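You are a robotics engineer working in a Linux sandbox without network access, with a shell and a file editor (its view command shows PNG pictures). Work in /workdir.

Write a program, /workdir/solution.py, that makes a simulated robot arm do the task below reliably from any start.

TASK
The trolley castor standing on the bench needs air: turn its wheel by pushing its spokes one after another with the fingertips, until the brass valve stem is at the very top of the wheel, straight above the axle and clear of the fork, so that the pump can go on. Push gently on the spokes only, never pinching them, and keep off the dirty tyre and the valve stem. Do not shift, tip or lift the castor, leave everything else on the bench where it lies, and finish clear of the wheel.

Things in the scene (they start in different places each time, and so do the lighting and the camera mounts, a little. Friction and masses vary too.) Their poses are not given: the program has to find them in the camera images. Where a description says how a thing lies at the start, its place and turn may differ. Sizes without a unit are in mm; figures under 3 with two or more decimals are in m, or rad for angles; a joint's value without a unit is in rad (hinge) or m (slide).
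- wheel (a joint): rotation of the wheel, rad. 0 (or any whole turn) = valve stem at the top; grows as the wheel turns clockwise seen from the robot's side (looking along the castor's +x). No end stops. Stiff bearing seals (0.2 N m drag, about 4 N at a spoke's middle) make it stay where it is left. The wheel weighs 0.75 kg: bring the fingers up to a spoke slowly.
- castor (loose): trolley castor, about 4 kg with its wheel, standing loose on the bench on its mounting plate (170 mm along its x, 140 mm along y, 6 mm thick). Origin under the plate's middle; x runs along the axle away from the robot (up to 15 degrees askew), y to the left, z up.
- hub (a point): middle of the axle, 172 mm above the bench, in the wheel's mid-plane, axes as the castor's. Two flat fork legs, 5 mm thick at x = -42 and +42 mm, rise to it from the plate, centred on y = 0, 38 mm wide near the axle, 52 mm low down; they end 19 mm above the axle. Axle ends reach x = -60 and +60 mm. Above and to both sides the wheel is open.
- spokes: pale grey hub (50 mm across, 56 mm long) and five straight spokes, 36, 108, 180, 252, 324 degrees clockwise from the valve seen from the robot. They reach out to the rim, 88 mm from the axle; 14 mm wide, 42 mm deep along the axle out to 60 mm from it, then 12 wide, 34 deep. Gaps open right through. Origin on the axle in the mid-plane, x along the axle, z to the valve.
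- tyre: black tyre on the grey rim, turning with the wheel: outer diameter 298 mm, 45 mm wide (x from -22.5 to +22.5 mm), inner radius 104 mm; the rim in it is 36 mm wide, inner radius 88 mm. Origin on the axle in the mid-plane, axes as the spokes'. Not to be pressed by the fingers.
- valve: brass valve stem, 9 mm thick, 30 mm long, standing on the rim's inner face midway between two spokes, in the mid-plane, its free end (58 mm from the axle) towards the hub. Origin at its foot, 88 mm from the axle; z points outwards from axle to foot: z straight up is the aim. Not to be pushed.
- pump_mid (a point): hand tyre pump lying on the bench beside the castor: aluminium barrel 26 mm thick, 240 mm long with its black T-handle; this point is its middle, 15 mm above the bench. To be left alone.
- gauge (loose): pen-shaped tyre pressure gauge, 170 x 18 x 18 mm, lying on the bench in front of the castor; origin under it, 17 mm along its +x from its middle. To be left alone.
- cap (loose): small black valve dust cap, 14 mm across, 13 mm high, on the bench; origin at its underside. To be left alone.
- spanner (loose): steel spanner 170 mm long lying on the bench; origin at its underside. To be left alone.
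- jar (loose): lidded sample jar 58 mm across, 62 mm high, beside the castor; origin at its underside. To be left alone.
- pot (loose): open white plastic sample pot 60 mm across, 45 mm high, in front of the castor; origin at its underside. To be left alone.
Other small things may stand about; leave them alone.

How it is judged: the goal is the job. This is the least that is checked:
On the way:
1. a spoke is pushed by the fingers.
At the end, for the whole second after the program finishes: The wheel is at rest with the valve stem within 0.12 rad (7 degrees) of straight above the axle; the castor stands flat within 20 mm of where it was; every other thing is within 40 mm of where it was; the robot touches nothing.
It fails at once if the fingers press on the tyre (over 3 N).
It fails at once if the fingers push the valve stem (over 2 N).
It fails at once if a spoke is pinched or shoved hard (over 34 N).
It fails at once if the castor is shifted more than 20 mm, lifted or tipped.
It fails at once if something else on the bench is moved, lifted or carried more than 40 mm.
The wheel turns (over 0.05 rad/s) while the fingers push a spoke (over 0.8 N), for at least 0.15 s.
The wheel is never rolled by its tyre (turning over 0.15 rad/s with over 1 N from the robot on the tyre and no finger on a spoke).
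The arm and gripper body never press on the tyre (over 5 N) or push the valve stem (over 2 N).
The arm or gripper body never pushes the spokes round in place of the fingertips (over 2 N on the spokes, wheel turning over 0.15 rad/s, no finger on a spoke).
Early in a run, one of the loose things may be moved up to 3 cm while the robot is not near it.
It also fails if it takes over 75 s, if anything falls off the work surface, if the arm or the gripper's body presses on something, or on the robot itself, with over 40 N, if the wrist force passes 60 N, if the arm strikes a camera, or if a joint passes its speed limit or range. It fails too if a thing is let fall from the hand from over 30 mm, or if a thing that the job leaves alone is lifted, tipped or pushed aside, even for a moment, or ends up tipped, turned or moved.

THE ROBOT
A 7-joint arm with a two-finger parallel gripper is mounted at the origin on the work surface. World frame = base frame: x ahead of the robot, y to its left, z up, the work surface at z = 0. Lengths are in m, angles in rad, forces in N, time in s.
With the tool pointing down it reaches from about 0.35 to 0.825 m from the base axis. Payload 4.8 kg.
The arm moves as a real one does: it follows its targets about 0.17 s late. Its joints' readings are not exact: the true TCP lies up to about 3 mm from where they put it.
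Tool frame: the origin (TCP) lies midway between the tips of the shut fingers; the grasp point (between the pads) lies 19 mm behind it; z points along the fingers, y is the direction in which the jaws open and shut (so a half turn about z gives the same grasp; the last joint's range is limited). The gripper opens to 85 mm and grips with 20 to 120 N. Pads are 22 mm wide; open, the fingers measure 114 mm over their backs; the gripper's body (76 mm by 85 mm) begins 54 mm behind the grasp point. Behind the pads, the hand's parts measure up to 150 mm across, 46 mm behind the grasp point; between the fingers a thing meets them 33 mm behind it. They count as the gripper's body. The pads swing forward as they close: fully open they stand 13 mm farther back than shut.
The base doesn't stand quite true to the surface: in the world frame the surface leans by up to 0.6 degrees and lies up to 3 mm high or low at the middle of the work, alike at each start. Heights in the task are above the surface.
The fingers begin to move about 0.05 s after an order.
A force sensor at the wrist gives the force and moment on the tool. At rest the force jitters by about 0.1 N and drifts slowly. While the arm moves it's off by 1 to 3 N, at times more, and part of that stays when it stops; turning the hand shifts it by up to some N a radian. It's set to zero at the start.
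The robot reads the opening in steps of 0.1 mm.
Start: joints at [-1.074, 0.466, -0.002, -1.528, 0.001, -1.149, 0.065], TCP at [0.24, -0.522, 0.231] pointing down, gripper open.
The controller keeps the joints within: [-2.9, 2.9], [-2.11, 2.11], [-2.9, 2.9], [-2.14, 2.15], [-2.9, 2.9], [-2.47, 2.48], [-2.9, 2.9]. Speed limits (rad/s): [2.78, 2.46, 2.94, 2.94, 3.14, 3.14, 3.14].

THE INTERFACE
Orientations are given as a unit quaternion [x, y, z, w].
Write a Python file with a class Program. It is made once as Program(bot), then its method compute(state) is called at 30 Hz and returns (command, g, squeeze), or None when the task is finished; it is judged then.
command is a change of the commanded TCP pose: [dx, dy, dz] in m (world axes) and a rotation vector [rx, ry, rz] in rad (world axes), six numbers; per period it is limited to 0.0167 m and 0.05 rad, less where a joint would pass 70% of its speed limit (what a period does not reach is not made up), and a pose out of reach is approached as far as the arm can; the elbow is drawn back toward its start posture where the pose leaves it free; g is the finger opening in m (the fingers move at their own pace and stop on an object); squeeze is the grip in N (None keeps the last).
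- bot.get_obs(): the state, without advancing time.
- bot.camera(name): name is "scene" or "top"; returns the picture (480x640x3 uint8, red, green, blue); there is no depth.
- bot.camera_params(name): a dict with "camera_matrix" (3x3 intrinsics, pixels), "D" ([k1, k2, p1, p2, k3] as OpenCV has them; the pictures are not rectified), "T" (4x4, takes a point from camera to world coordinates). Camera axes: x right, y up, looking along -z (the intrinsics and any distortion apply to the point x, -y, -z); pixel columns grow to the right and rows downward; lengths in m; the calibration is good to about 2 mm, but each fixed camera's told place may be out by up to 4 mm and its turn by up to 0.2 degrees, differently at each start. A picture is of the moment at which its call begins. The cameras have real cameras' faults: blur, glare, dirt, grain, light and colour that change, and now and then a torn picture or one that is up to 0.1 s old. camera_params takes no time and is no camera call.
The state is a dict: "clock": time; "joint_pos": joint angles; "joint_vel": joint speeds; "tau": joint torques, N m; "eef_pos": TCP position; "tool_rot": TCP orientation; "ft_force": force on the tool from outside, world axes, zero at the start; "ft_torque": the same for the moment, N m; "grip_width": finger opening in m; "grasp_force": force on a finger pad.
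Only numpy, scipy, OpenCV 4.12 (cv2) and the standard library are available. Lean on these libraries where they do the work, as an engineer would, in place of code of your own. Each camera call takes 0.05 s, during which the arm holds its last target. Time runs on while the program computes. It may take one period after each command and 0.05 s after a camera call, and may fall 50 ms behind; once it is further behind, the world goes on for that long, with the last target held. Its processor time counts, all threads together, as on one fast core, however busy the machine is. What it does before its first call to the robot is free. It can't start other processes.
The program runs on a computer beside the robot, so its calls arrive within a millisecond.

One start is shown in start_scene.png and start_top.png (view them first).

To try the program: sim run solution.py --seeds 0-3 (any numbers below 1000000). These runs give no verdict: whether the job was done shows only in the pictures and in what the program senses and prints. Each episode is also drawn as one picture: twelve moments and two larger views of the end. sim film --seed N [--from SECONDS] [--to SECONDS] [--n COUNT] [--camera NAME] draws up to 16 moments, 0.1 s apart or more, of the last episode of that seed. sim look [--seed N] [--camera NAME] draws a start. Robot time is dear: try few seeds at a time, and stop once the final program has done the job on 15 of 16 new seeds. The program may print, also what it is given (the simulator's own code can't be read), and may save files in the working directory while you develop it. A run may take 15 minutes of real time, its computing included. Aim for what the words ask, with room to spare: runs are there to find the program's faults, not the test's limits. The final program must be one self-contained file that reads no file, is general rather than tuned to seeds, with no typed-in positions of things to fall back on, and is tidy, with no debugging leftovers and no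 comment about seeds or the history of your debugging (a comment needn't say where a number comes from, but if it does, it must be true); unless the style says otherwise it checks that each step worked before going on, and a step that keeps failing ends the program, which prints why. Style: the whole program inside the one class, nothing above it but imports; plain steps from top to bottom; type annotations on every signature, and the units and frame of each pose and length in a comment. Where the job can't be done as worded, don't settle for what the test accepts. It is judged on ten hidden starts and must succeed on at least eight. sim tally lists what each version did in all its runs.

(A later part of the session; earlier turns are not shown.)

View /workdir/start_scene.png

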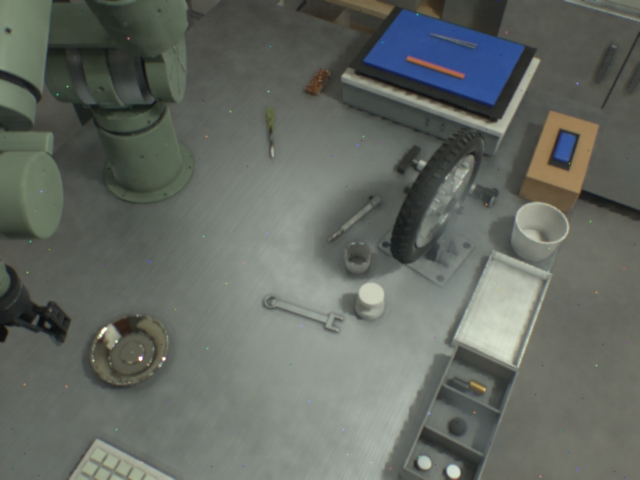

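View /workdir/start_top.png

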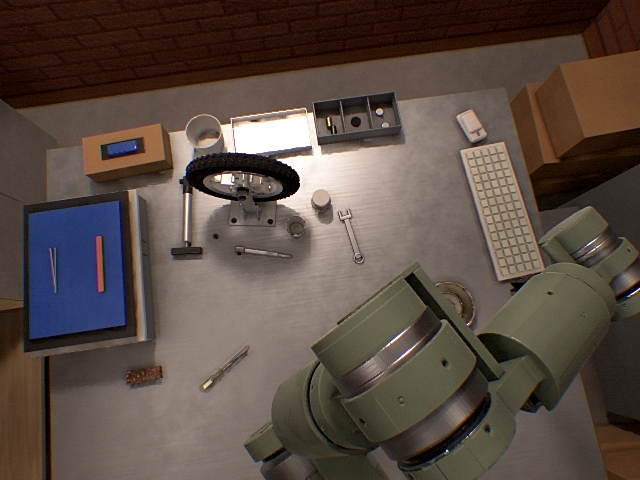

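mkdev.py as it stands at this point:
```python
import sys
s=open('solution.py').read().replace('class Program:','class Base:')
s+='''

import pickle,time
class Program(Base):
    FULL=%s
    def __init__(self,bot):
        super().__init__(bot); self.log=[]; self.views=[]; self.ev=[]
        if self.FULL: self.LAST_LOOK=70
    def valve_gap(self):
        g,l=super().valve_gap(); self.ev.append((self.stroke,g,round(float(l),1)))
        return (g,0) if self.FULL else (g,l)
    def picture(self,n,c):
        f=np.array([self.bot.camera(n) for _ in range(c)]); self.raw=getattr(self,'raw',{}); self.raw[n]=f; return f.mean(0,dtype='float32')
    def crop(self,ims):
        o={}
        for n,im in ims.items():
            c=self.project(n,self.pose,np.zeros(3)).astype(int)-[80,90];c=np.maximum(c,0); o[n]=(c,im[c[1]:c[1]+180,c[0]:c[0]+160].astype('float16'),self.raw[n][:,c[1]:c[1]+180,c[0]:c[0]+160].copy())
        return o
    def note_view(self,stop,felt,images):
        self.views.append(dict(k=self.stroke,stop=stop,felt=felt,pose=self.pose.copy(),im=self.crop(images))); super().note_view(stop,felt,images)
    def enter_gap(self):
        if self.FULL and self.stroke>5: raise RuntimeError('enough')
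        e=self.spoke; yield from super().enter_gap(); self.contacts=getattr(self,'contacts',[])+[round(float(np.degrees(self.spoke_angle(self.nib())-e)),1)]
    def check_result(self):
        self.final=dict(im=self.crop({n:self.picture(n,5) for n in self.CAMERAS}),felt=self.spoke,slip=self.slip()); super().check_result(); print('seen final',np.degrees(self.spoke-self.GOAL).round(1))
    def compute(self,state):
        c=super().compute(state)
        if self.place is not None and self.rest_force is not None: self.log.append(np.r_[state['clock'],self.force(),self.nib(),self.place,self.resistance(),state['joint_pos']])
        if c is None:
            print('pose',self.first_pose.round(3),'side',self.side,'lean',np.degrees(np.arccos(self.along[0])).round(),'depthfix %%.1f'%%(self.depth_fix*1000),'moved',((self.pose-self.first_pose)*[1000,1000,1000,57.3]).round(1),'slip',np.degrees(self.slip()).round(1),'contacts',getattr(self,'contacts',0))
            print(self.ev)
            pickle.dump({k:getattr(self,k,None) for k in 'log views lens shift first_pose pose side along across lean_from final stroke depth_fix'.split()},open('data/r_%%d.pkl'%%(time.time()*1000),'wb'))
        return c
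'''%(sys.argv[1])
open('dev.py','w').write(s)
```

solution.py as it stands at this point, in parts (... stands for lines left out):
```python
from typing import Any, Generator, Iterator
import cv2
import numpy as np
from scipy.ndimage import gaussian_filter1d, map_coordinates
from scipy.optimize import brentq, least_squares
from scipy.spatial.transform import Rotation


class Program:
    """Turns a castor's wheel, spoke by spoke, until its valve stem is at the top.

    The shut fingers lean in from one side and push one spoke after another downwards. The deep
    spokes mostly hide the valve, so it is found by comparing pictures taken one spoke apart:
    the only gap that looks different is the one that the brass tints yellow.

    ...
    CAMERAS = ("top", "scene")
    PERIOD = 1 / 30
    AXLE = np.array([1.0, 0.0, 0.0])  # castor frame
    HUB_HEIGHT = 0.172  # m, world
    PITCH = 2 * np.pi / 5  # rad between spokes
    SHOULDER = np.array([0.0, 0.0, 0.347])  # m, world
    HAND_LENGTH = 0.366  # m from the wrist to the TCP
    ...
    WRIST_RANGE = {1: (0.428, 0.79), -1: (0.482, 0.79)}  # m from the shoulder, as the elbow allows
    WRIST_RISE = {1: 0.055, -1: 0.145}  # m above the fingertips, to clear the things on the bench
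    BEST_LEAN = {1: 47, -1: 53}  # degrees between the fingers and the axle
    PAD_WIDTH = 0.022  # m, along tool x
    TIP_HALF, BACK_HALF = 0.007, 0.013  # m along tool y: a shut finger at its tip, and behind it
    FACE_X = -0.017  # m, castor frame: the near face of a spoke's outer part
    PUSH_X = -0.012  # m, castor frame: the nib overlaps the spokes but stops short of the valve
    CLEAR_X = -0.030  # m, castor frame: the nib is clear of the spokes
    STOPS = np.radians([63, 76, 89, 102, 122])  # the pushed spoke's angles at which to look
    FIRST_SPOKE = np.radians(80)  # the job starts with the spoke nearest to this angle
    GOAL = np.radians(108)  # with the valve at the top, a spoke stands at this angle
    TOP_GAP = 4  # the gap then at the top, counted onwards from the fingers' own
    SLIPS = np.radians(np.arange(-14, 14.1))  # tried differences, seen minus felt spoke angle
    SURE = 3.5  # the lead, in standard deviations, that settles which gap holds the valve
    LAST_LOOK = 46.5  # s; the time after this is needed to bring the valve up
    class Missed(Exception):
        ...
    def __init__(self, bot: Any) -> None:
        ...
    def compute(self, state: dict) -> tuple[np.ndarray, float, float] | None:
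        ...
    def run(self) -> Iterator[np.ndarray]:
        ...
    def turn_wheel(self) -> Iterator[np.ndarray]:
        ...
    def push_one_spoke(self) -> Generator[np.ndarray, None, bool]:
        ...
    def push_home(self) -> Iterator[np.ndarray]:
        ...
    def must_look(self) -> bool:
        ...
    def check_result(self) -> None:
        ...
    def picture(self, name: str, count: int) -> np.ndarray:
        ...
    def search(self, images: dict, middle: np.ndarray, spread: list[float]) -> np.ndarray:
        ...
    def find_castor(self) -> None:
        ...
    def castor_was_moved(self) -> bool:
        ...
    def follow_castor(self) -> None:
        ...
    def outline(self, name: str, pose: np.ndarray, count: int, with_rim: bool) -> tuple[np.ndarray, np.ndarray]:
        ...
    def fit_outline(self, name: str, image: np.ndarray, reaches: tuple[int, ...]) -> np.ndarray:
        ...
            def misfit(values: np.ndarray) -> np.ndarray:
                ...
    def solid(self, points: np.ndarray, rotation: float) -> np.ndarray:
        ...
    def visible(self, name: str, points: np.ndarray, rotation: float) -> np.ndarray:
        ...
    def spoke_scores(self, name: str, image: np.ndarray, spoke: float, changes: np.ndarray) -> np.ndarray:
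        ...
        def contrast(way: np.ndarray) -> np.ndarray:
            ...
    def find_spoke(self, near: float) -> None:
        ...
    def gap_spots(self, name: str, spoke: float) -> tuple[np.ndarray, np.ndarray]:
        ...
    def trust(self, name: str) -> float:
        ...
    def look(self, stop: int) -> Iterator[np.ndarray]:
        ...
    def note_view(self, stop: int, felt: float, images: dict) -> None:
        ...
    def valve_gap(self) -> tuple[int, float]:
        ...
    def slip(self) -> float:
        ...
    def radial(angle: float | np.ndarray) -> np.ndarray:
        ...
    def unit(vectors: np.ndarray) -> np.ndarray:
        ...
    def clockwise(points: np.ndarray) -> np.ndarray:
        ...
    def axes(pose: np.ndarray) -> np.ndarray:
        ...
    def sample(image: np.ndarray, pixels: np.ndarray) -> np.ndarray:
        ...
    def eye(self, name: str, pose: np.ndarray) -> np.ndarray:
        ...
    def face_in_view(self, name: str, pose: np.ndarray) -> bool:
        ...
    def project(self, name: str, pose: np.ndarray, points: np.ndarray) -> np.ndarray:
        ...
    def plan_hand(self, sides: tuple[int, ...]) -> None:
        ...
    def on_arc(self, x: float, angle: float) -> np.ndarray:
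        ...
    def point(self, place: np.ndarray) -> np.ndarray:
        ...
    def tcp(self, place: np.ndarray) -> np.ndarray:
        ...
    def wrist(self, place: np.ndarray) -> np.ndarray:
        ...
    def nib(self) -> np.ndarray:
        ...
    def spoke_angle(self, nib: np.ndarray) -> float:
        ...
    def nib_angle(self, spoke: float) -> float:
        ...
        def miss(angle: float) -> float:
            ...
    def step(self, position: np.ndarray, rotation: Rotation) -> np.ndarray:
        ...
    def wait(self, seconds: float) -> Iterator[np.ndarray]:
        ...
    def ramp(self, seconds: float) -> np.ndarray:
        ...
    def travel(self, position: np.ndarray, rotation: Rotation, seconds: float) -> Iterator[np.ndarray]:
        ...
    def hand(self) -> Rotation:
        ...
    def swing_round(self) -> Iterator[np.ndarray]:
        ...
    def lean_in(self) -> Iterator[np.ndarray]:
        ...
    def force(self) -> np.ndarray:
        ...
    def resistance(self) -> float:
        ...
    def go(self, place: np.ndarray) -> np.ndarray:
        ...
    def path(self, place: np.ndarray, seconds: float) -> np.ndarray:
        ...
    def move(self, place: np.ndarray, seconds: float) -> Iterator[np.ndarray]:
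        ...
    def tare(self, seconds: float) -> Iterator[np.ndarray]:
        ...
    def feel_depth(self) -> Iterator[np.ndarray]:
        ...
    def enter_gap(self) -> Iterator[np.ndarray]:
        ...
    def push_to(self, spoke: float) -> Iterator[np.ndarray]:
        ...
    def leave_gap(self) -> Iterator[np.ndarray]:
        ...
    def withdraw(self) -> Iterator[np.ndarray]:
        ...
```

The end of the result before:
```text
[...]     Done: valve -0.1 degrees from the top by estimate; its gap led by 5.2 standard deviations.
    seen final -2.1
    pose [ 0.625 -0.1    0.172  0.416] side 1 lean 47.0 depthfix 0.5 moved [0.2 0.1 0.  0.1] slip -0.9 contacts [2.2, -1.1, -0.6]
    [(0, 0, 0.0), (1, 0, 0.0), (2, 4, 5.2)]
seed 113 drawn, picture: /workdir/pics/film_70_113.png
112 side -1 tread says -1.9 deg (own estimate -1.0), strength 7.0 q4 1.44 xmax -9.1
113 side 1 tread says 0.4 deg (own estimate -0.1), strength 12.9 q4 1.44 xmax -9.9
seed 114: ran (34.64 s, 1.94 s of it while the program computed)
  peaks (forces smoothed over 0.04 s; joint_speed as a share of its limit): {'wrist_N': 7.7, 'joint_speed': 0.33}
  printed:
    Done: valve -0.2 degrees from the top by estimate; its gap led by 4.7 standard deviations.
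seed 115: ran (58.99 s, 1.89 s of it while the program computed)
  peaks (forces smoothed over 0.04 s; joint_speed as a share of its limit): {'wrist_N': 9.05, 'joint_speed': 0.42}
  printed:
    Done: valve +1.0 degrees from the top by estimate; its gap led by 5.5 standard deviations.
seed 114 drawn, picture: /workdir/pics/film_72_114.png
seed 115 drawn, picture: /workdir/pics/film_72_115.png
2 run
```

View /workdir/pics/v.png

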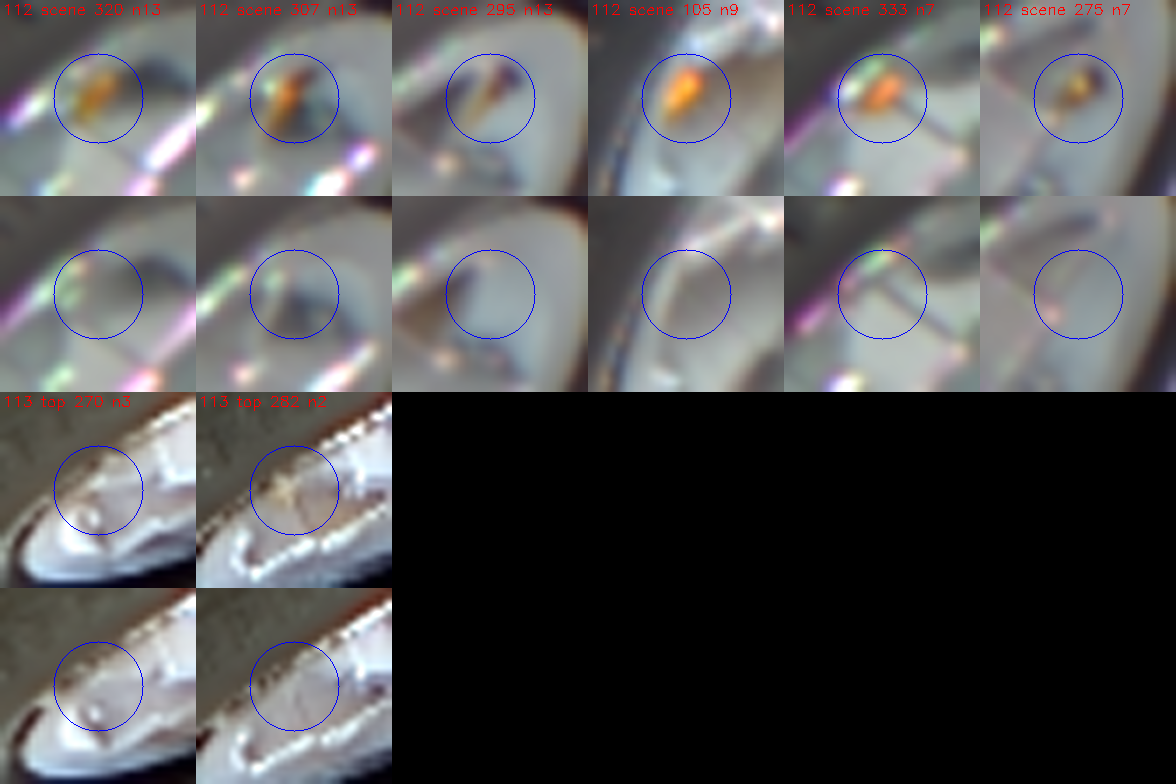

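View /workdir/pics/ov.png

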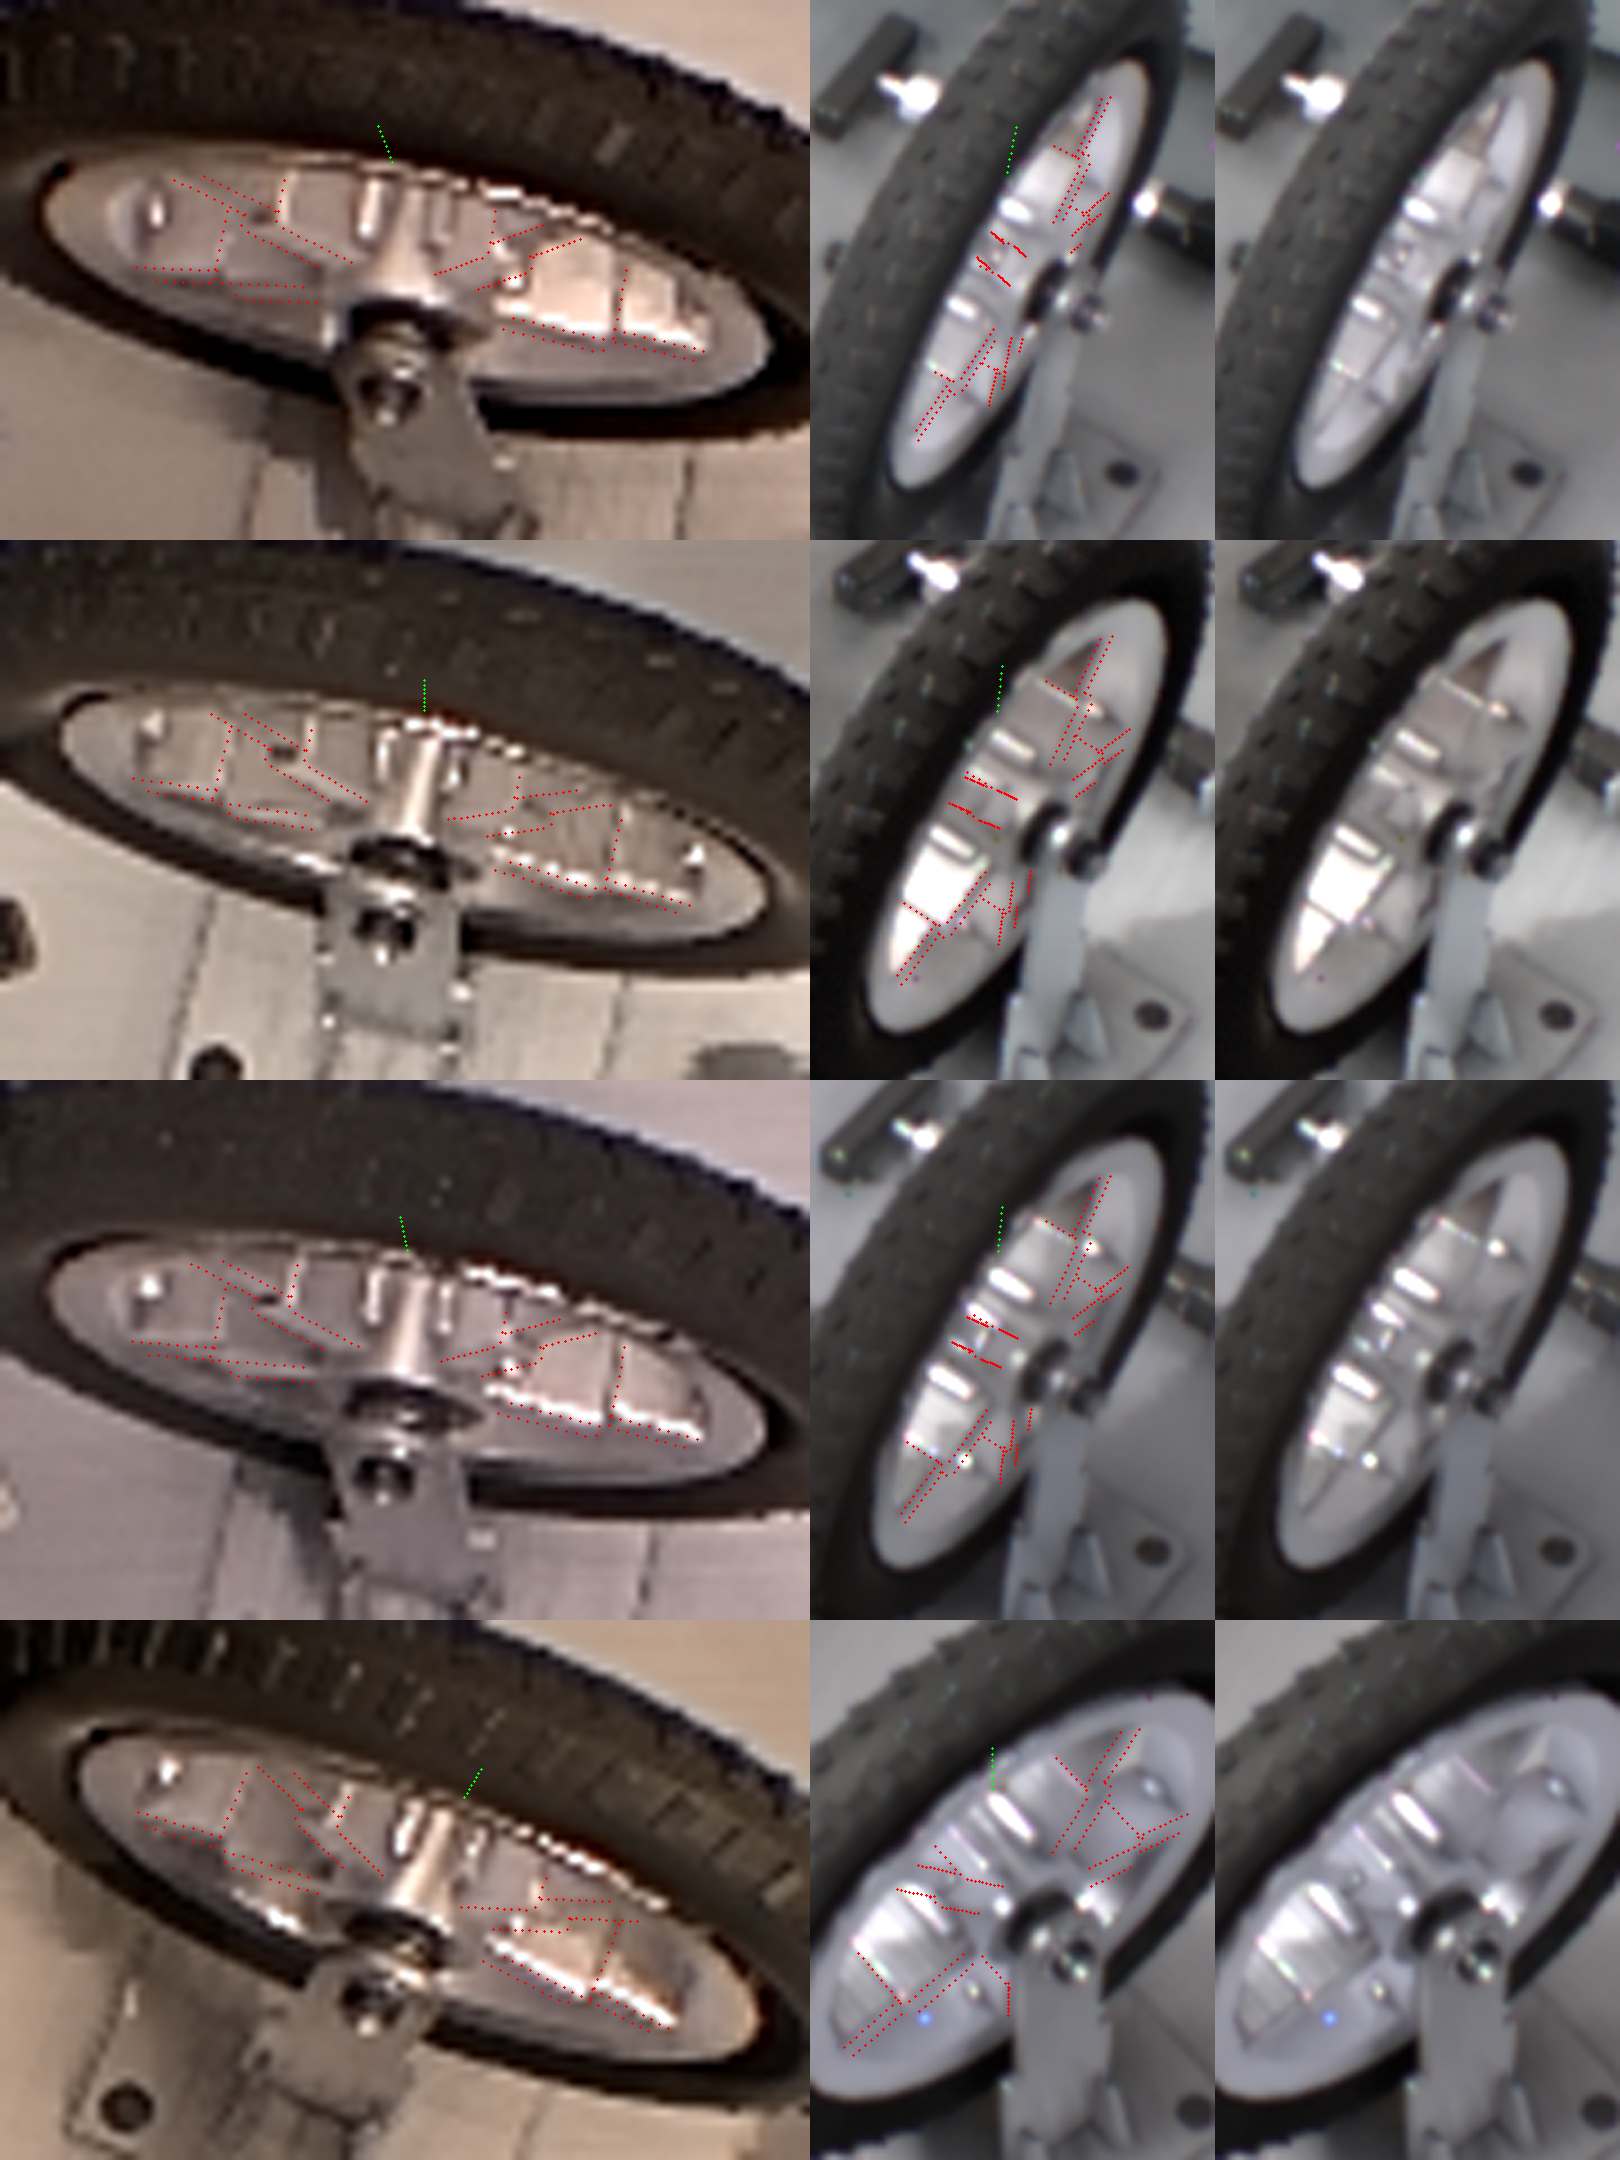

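```bash
cd /workdir && python3 show2.py 102 >/dev/null 2>&1; python3 - <<'E'
import pickle,numpy as np,cv2,glob
for s in range(100,114):
    g=pickle.load(open(f'data/R{s}.pkl','rb'));L=np.array(g['log']);F=np.linalg.norm(L[:,1:4],axis=1);k=F.argmax()
    out=L[:,4]<-.026
    print(s,'peak %.1f at t=%.1f'%(F[k],L[k,0]),L[k,1:4].round(1),'nib x %.1f r %.1f ang %.0f'%(L[k,4]*1e3,np.hypot(L[k,5],L[k,6])*1e3,np.degrees(L[k,9])),'max outside %.1f'%F[out].max())
T=[]
for s in range(100,116):
    f=cv2.imread(sorted(glob.glob(f'pics/film_*_{s}.png'))[-1]);t=np.hstack([f[:225,:300],f[450:675,900:]]).copy();cv2.putText(t,str(s),(5,215),0,.8,(0,0,255),2);T.append(t)
T+=[T[0]*0]*2
cv2.imwrite('pics/se.png',np.vstack([np.hstack(T[k:k+3]) for k in range(0,18,3)]))
E
python3 show2.py 112 12 scene; sim tally | tail -30
```

View /workdir/pics/se.png

View /workdir/pics/f.png

View /workdir/pics/film_72_115.png

View /workdir/pics/film_72_114.png

```text
100 peak 7.9 at t=18.3 [-2.4 -3.9  6.5] nib x -11.5 r 50.5 ang 102 max outside 3.0
101 peak 9.2 at t=19.1 [-2.9 -6.8  5.5] nib x -12.5 r 51.9 ang 67 max outside 2.6
102 peak 11.4 at t=18.9 [-8.  -3.9  7.1] nib x -11.6 r 50.9 ang 67 max outside 2.5
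103 peak 8.1 at t=15.2 [-3.7 -4.9  5.2] nib x -11.9 r 52.8 ang 73 max outside 2.5
104 peak 8.8 at t=23.9 [-3.1 -6.1  5.5] nib x -11.8 r 52.0 ang 83 max outside 3.0
105 peak 9.0 at t=16.4 [-4.6  4.9  5.9] nib x -11.6 r 51.9 ang 99 max outside 2.6
106 peak 9.7 at t=15.7 [-5.1  4.2  7.1] nib x -11.5 r 52.0 ang 97 max outside 2.6
107 peak 9.0 at t=17.3 [-2.  -3.5  8. ] nib x -11.5 r 50.4 ang 102 max outside 2.6
108 peak 9.4 at t=16.5 [-5.8  0.7  7.4] nib x -11.4 r 56.7 ang 56 max outside 2.2
109 peak 9.1 at t=33.9 [-4.5 -5.6  5.5] nib x -11.9 r 52.0 ang 83 max outside 2.3
110 peak 8.3 at t=26.3 [-3.6  7.3  1.8] nib x -12.2 r 58.4 ang 54 max outside 1.8
111 peak 8.5 at t=20.8 [-3.9  4.   6.4] nib x -11.6 r 51.8 ang 98 max outside 2.4
112 peak 13.1 at t=30.8 [-2.4 10.2  7.9] nib x -11.6 r 55.6 ang 56 max outside 3.0
113 peak 8.7 at t=22.2 [-3.9 -5.9  5. ] nib x -12.7 r 52.2 ang 72 max outside 1.8
[(np.float64(30.8), [-2.4, 10.2, 7.9], 56), (np.float64(30.8), [-2.5, 8.4, 7.7], 56), (np.float64(23.2), [-2.9, 8.7, 6.8], 56), (np.float64(30.8), [-1.6, 8.5, 6.9], 56), (np.float64(23.2), [-3.2, 8.6, 6.2], 56), (np.float64(31.2), [-1.7, 8.2, 6.9], 57), (np.float64(31.2), [-1.7, 8.1, 6.9], 56), (np.float64(31.3), [-1.8, 8.0, 6.8], 58)]
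versions 1-4: 33 runs
version 5, gather.py: 1 runs, on seeds 4; peak wrist force 8 N, highest fall 0 mm, largest shift of a thing to be left alone 2 mm
version 6, gather.py: 1 runs, on seeds 3; peak wrist force 10 N, highest fall 0 mm, largest shift of a thing to be left alone 1 mm
version 7, gather.py: 3 runs, on seeds 2,18,25; peak wrist force 8 N, highest fall 0 mm, largest shift of a thing to be left alone 6 mm
version 8, dev.py: 2 runs, on seeds 4,25; peak wrist force 13 N, highest fall 0 mm, largest shift of a thing to be left alone 4 mm
version 9, dev.py: 2 runs, on seeds 16,25; peak wrist force 7 N, highest fall 0 mm, largest shift of a thing to be left alone 6 mm
version 10, dev.py: 4 runs, on seeds 14,23,25,30; peak wrist force 10 N, highest fall 0 mm, largest shift of a thing to be left alone 3 mm
version 11, dev.py: 4 runs, on seeds 0,12,15,20; peak wrist force 8 N, highest fall 0 mm, largest shift of a thing to be left alone 0 mm
version 12, dev.py: 3 runs, on seeds 7,12,15; peak wrist force 8 N, highest fall 0 mm, largest shift of a thing to be left alone 0 mm
version 13, inj.py: 1 runs, on seeds 9; peak wrist force 8 N, highest fall 0 mm, largest shift of a thing to be left alone 0 mm
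version 14, dev.py: 2 runs, on seeds 16,25; peak wrist force 10 N, highest fall 0 mm, largest shift of a thing to be left alone 2 mm
version 15, dev.py: 14 runs, on seeds 100-113; peak wrist force 12 N, highest fall 0 mm, largest shift of a thing to be left alone 4 mm
version 16, solution.py as it stands: 2 runs, on seeds 114-115; peak wrist force 9 N, highest fall 0 mm, largest shift of a thing to be left alone 0 mm
```

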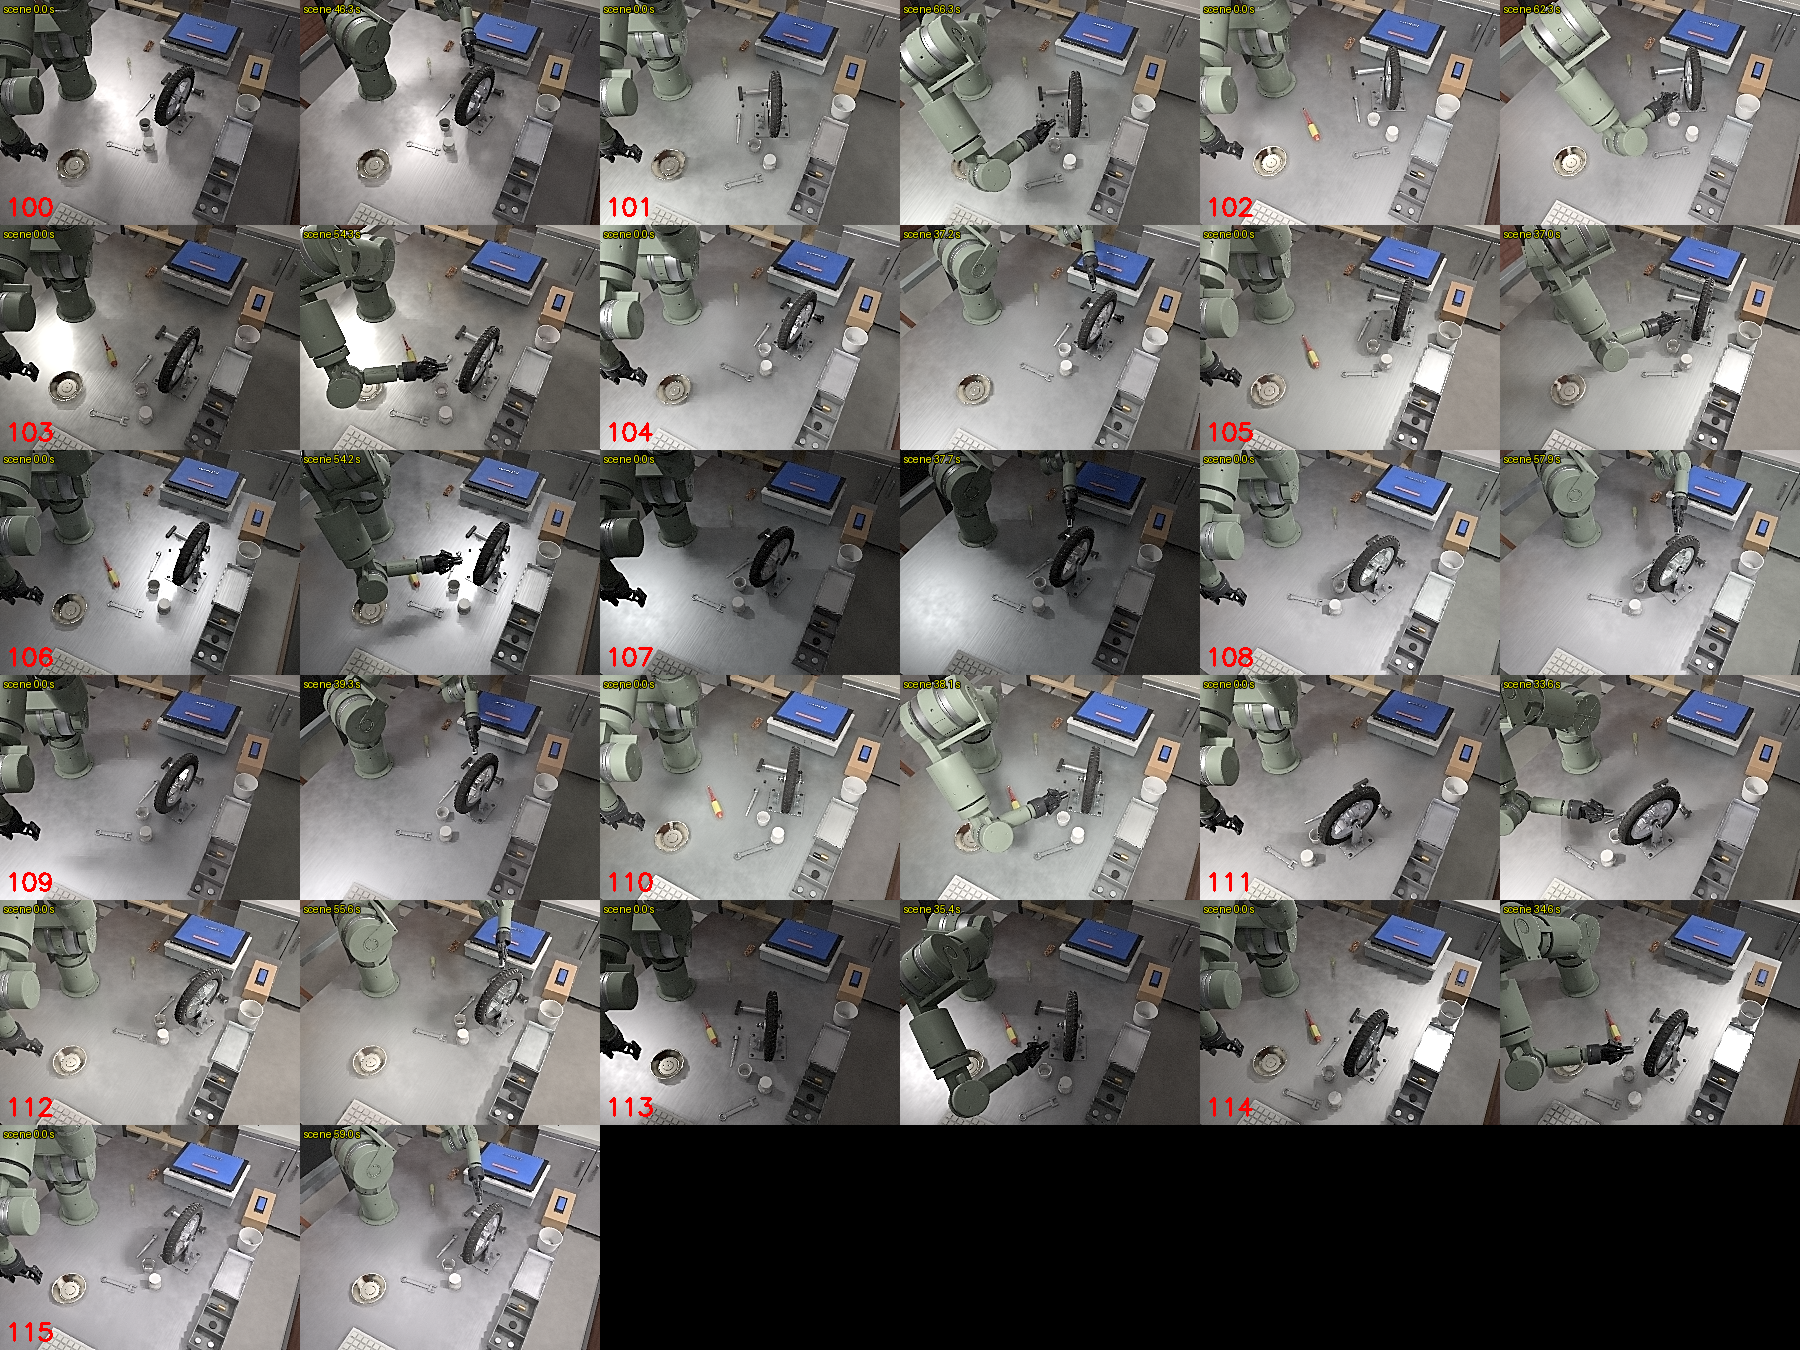

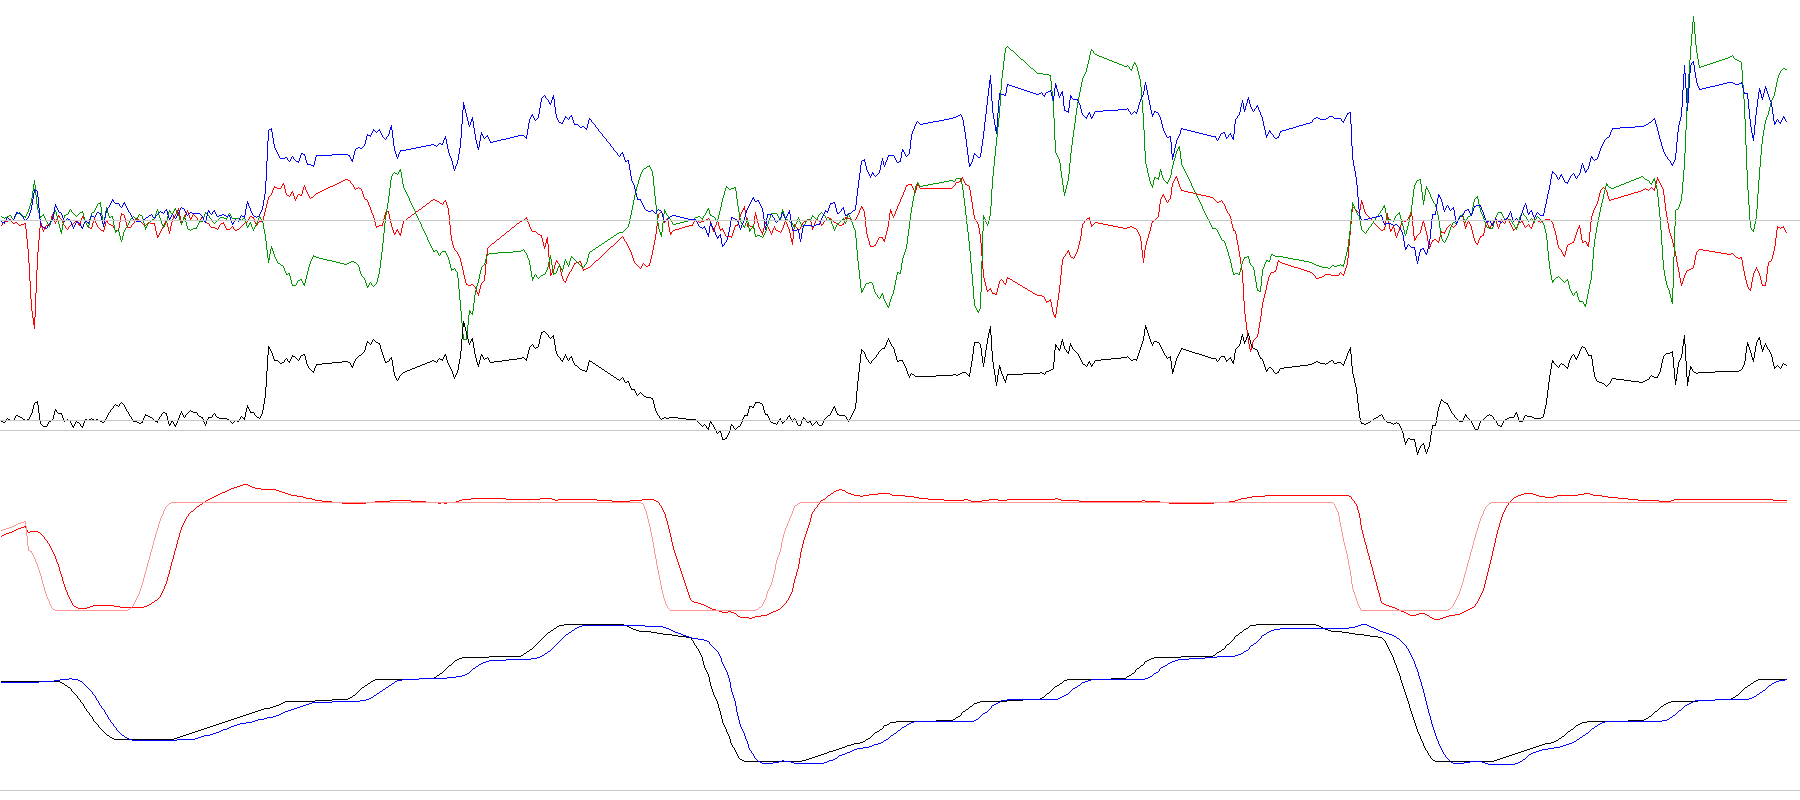

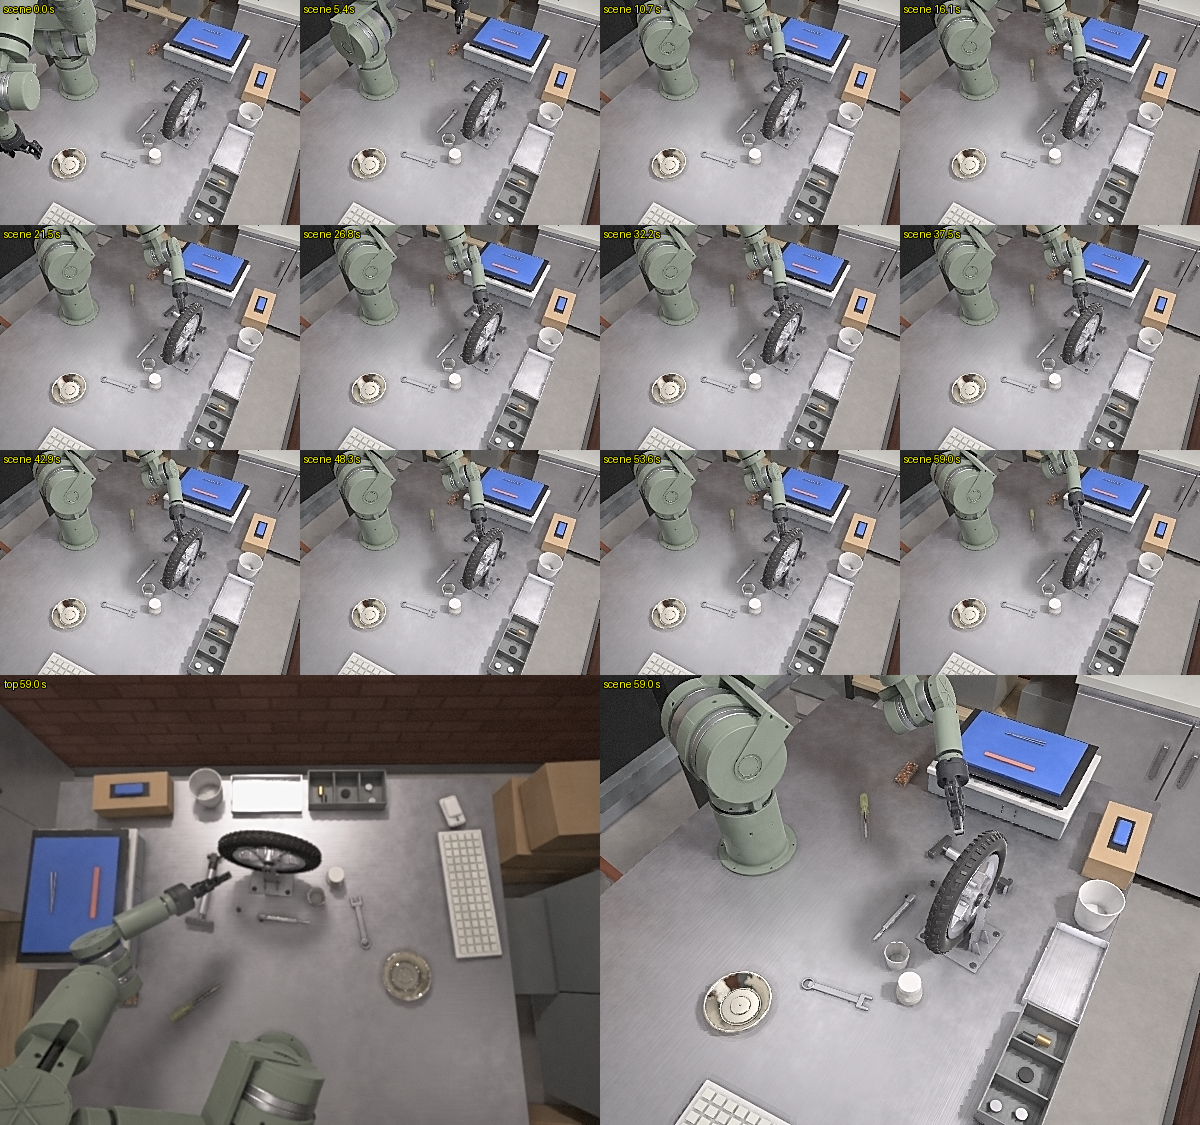

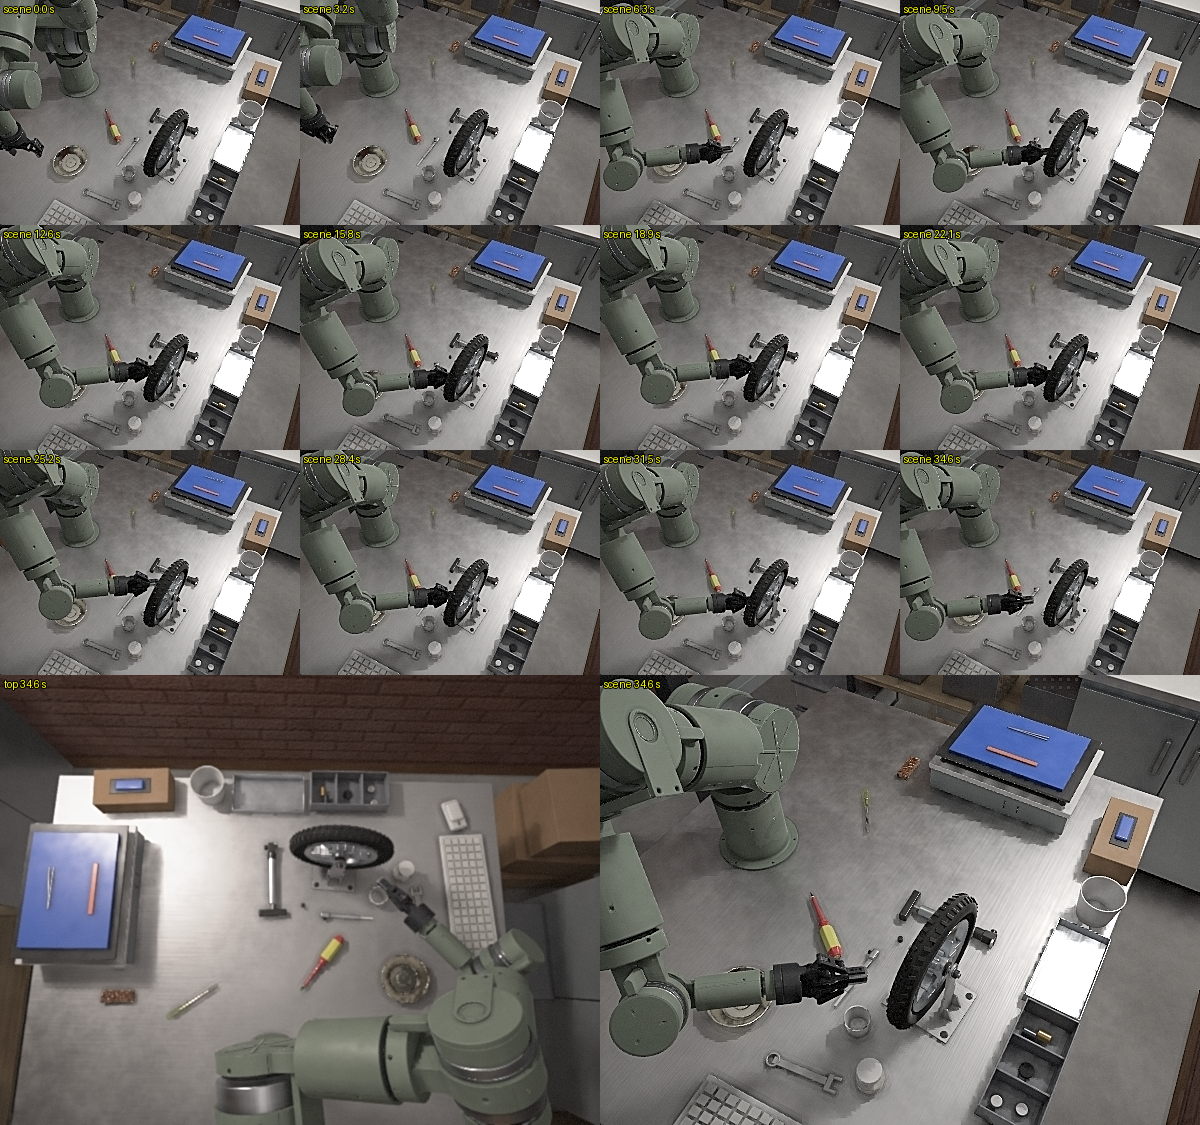

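```bash
cd /workdir && awk 'length>120' solution.py | wc -l; grep -nE 'seed|open\(|pickle|debug|TODO|lambda' solution.py; python3 - <<'E'
import ast
t=ast.parse(open('solution.py').read());print([type(n).__name__ for n in t.body])
F=[n for n in ast.walk(t) if isinstance(n,ast.FunctionDef)]
print([f.name for f in F if f.returns is None or any(a.annotation is None and a.arg!='self' for a in f.args.args)])
s=open('solution.py').read();print([f.name for f in F if s.count(f.name)<2], open('dev.py').read().startswith(s.replace('class Program:','class Base:')))
E
```

```text
0
['ImportFrom', 'Import', 'Import', 'ImportFrom', 'ImportFrom', 'ImportFrom', 'ClassDef']
[]
['__init__', 'compute'] True
```

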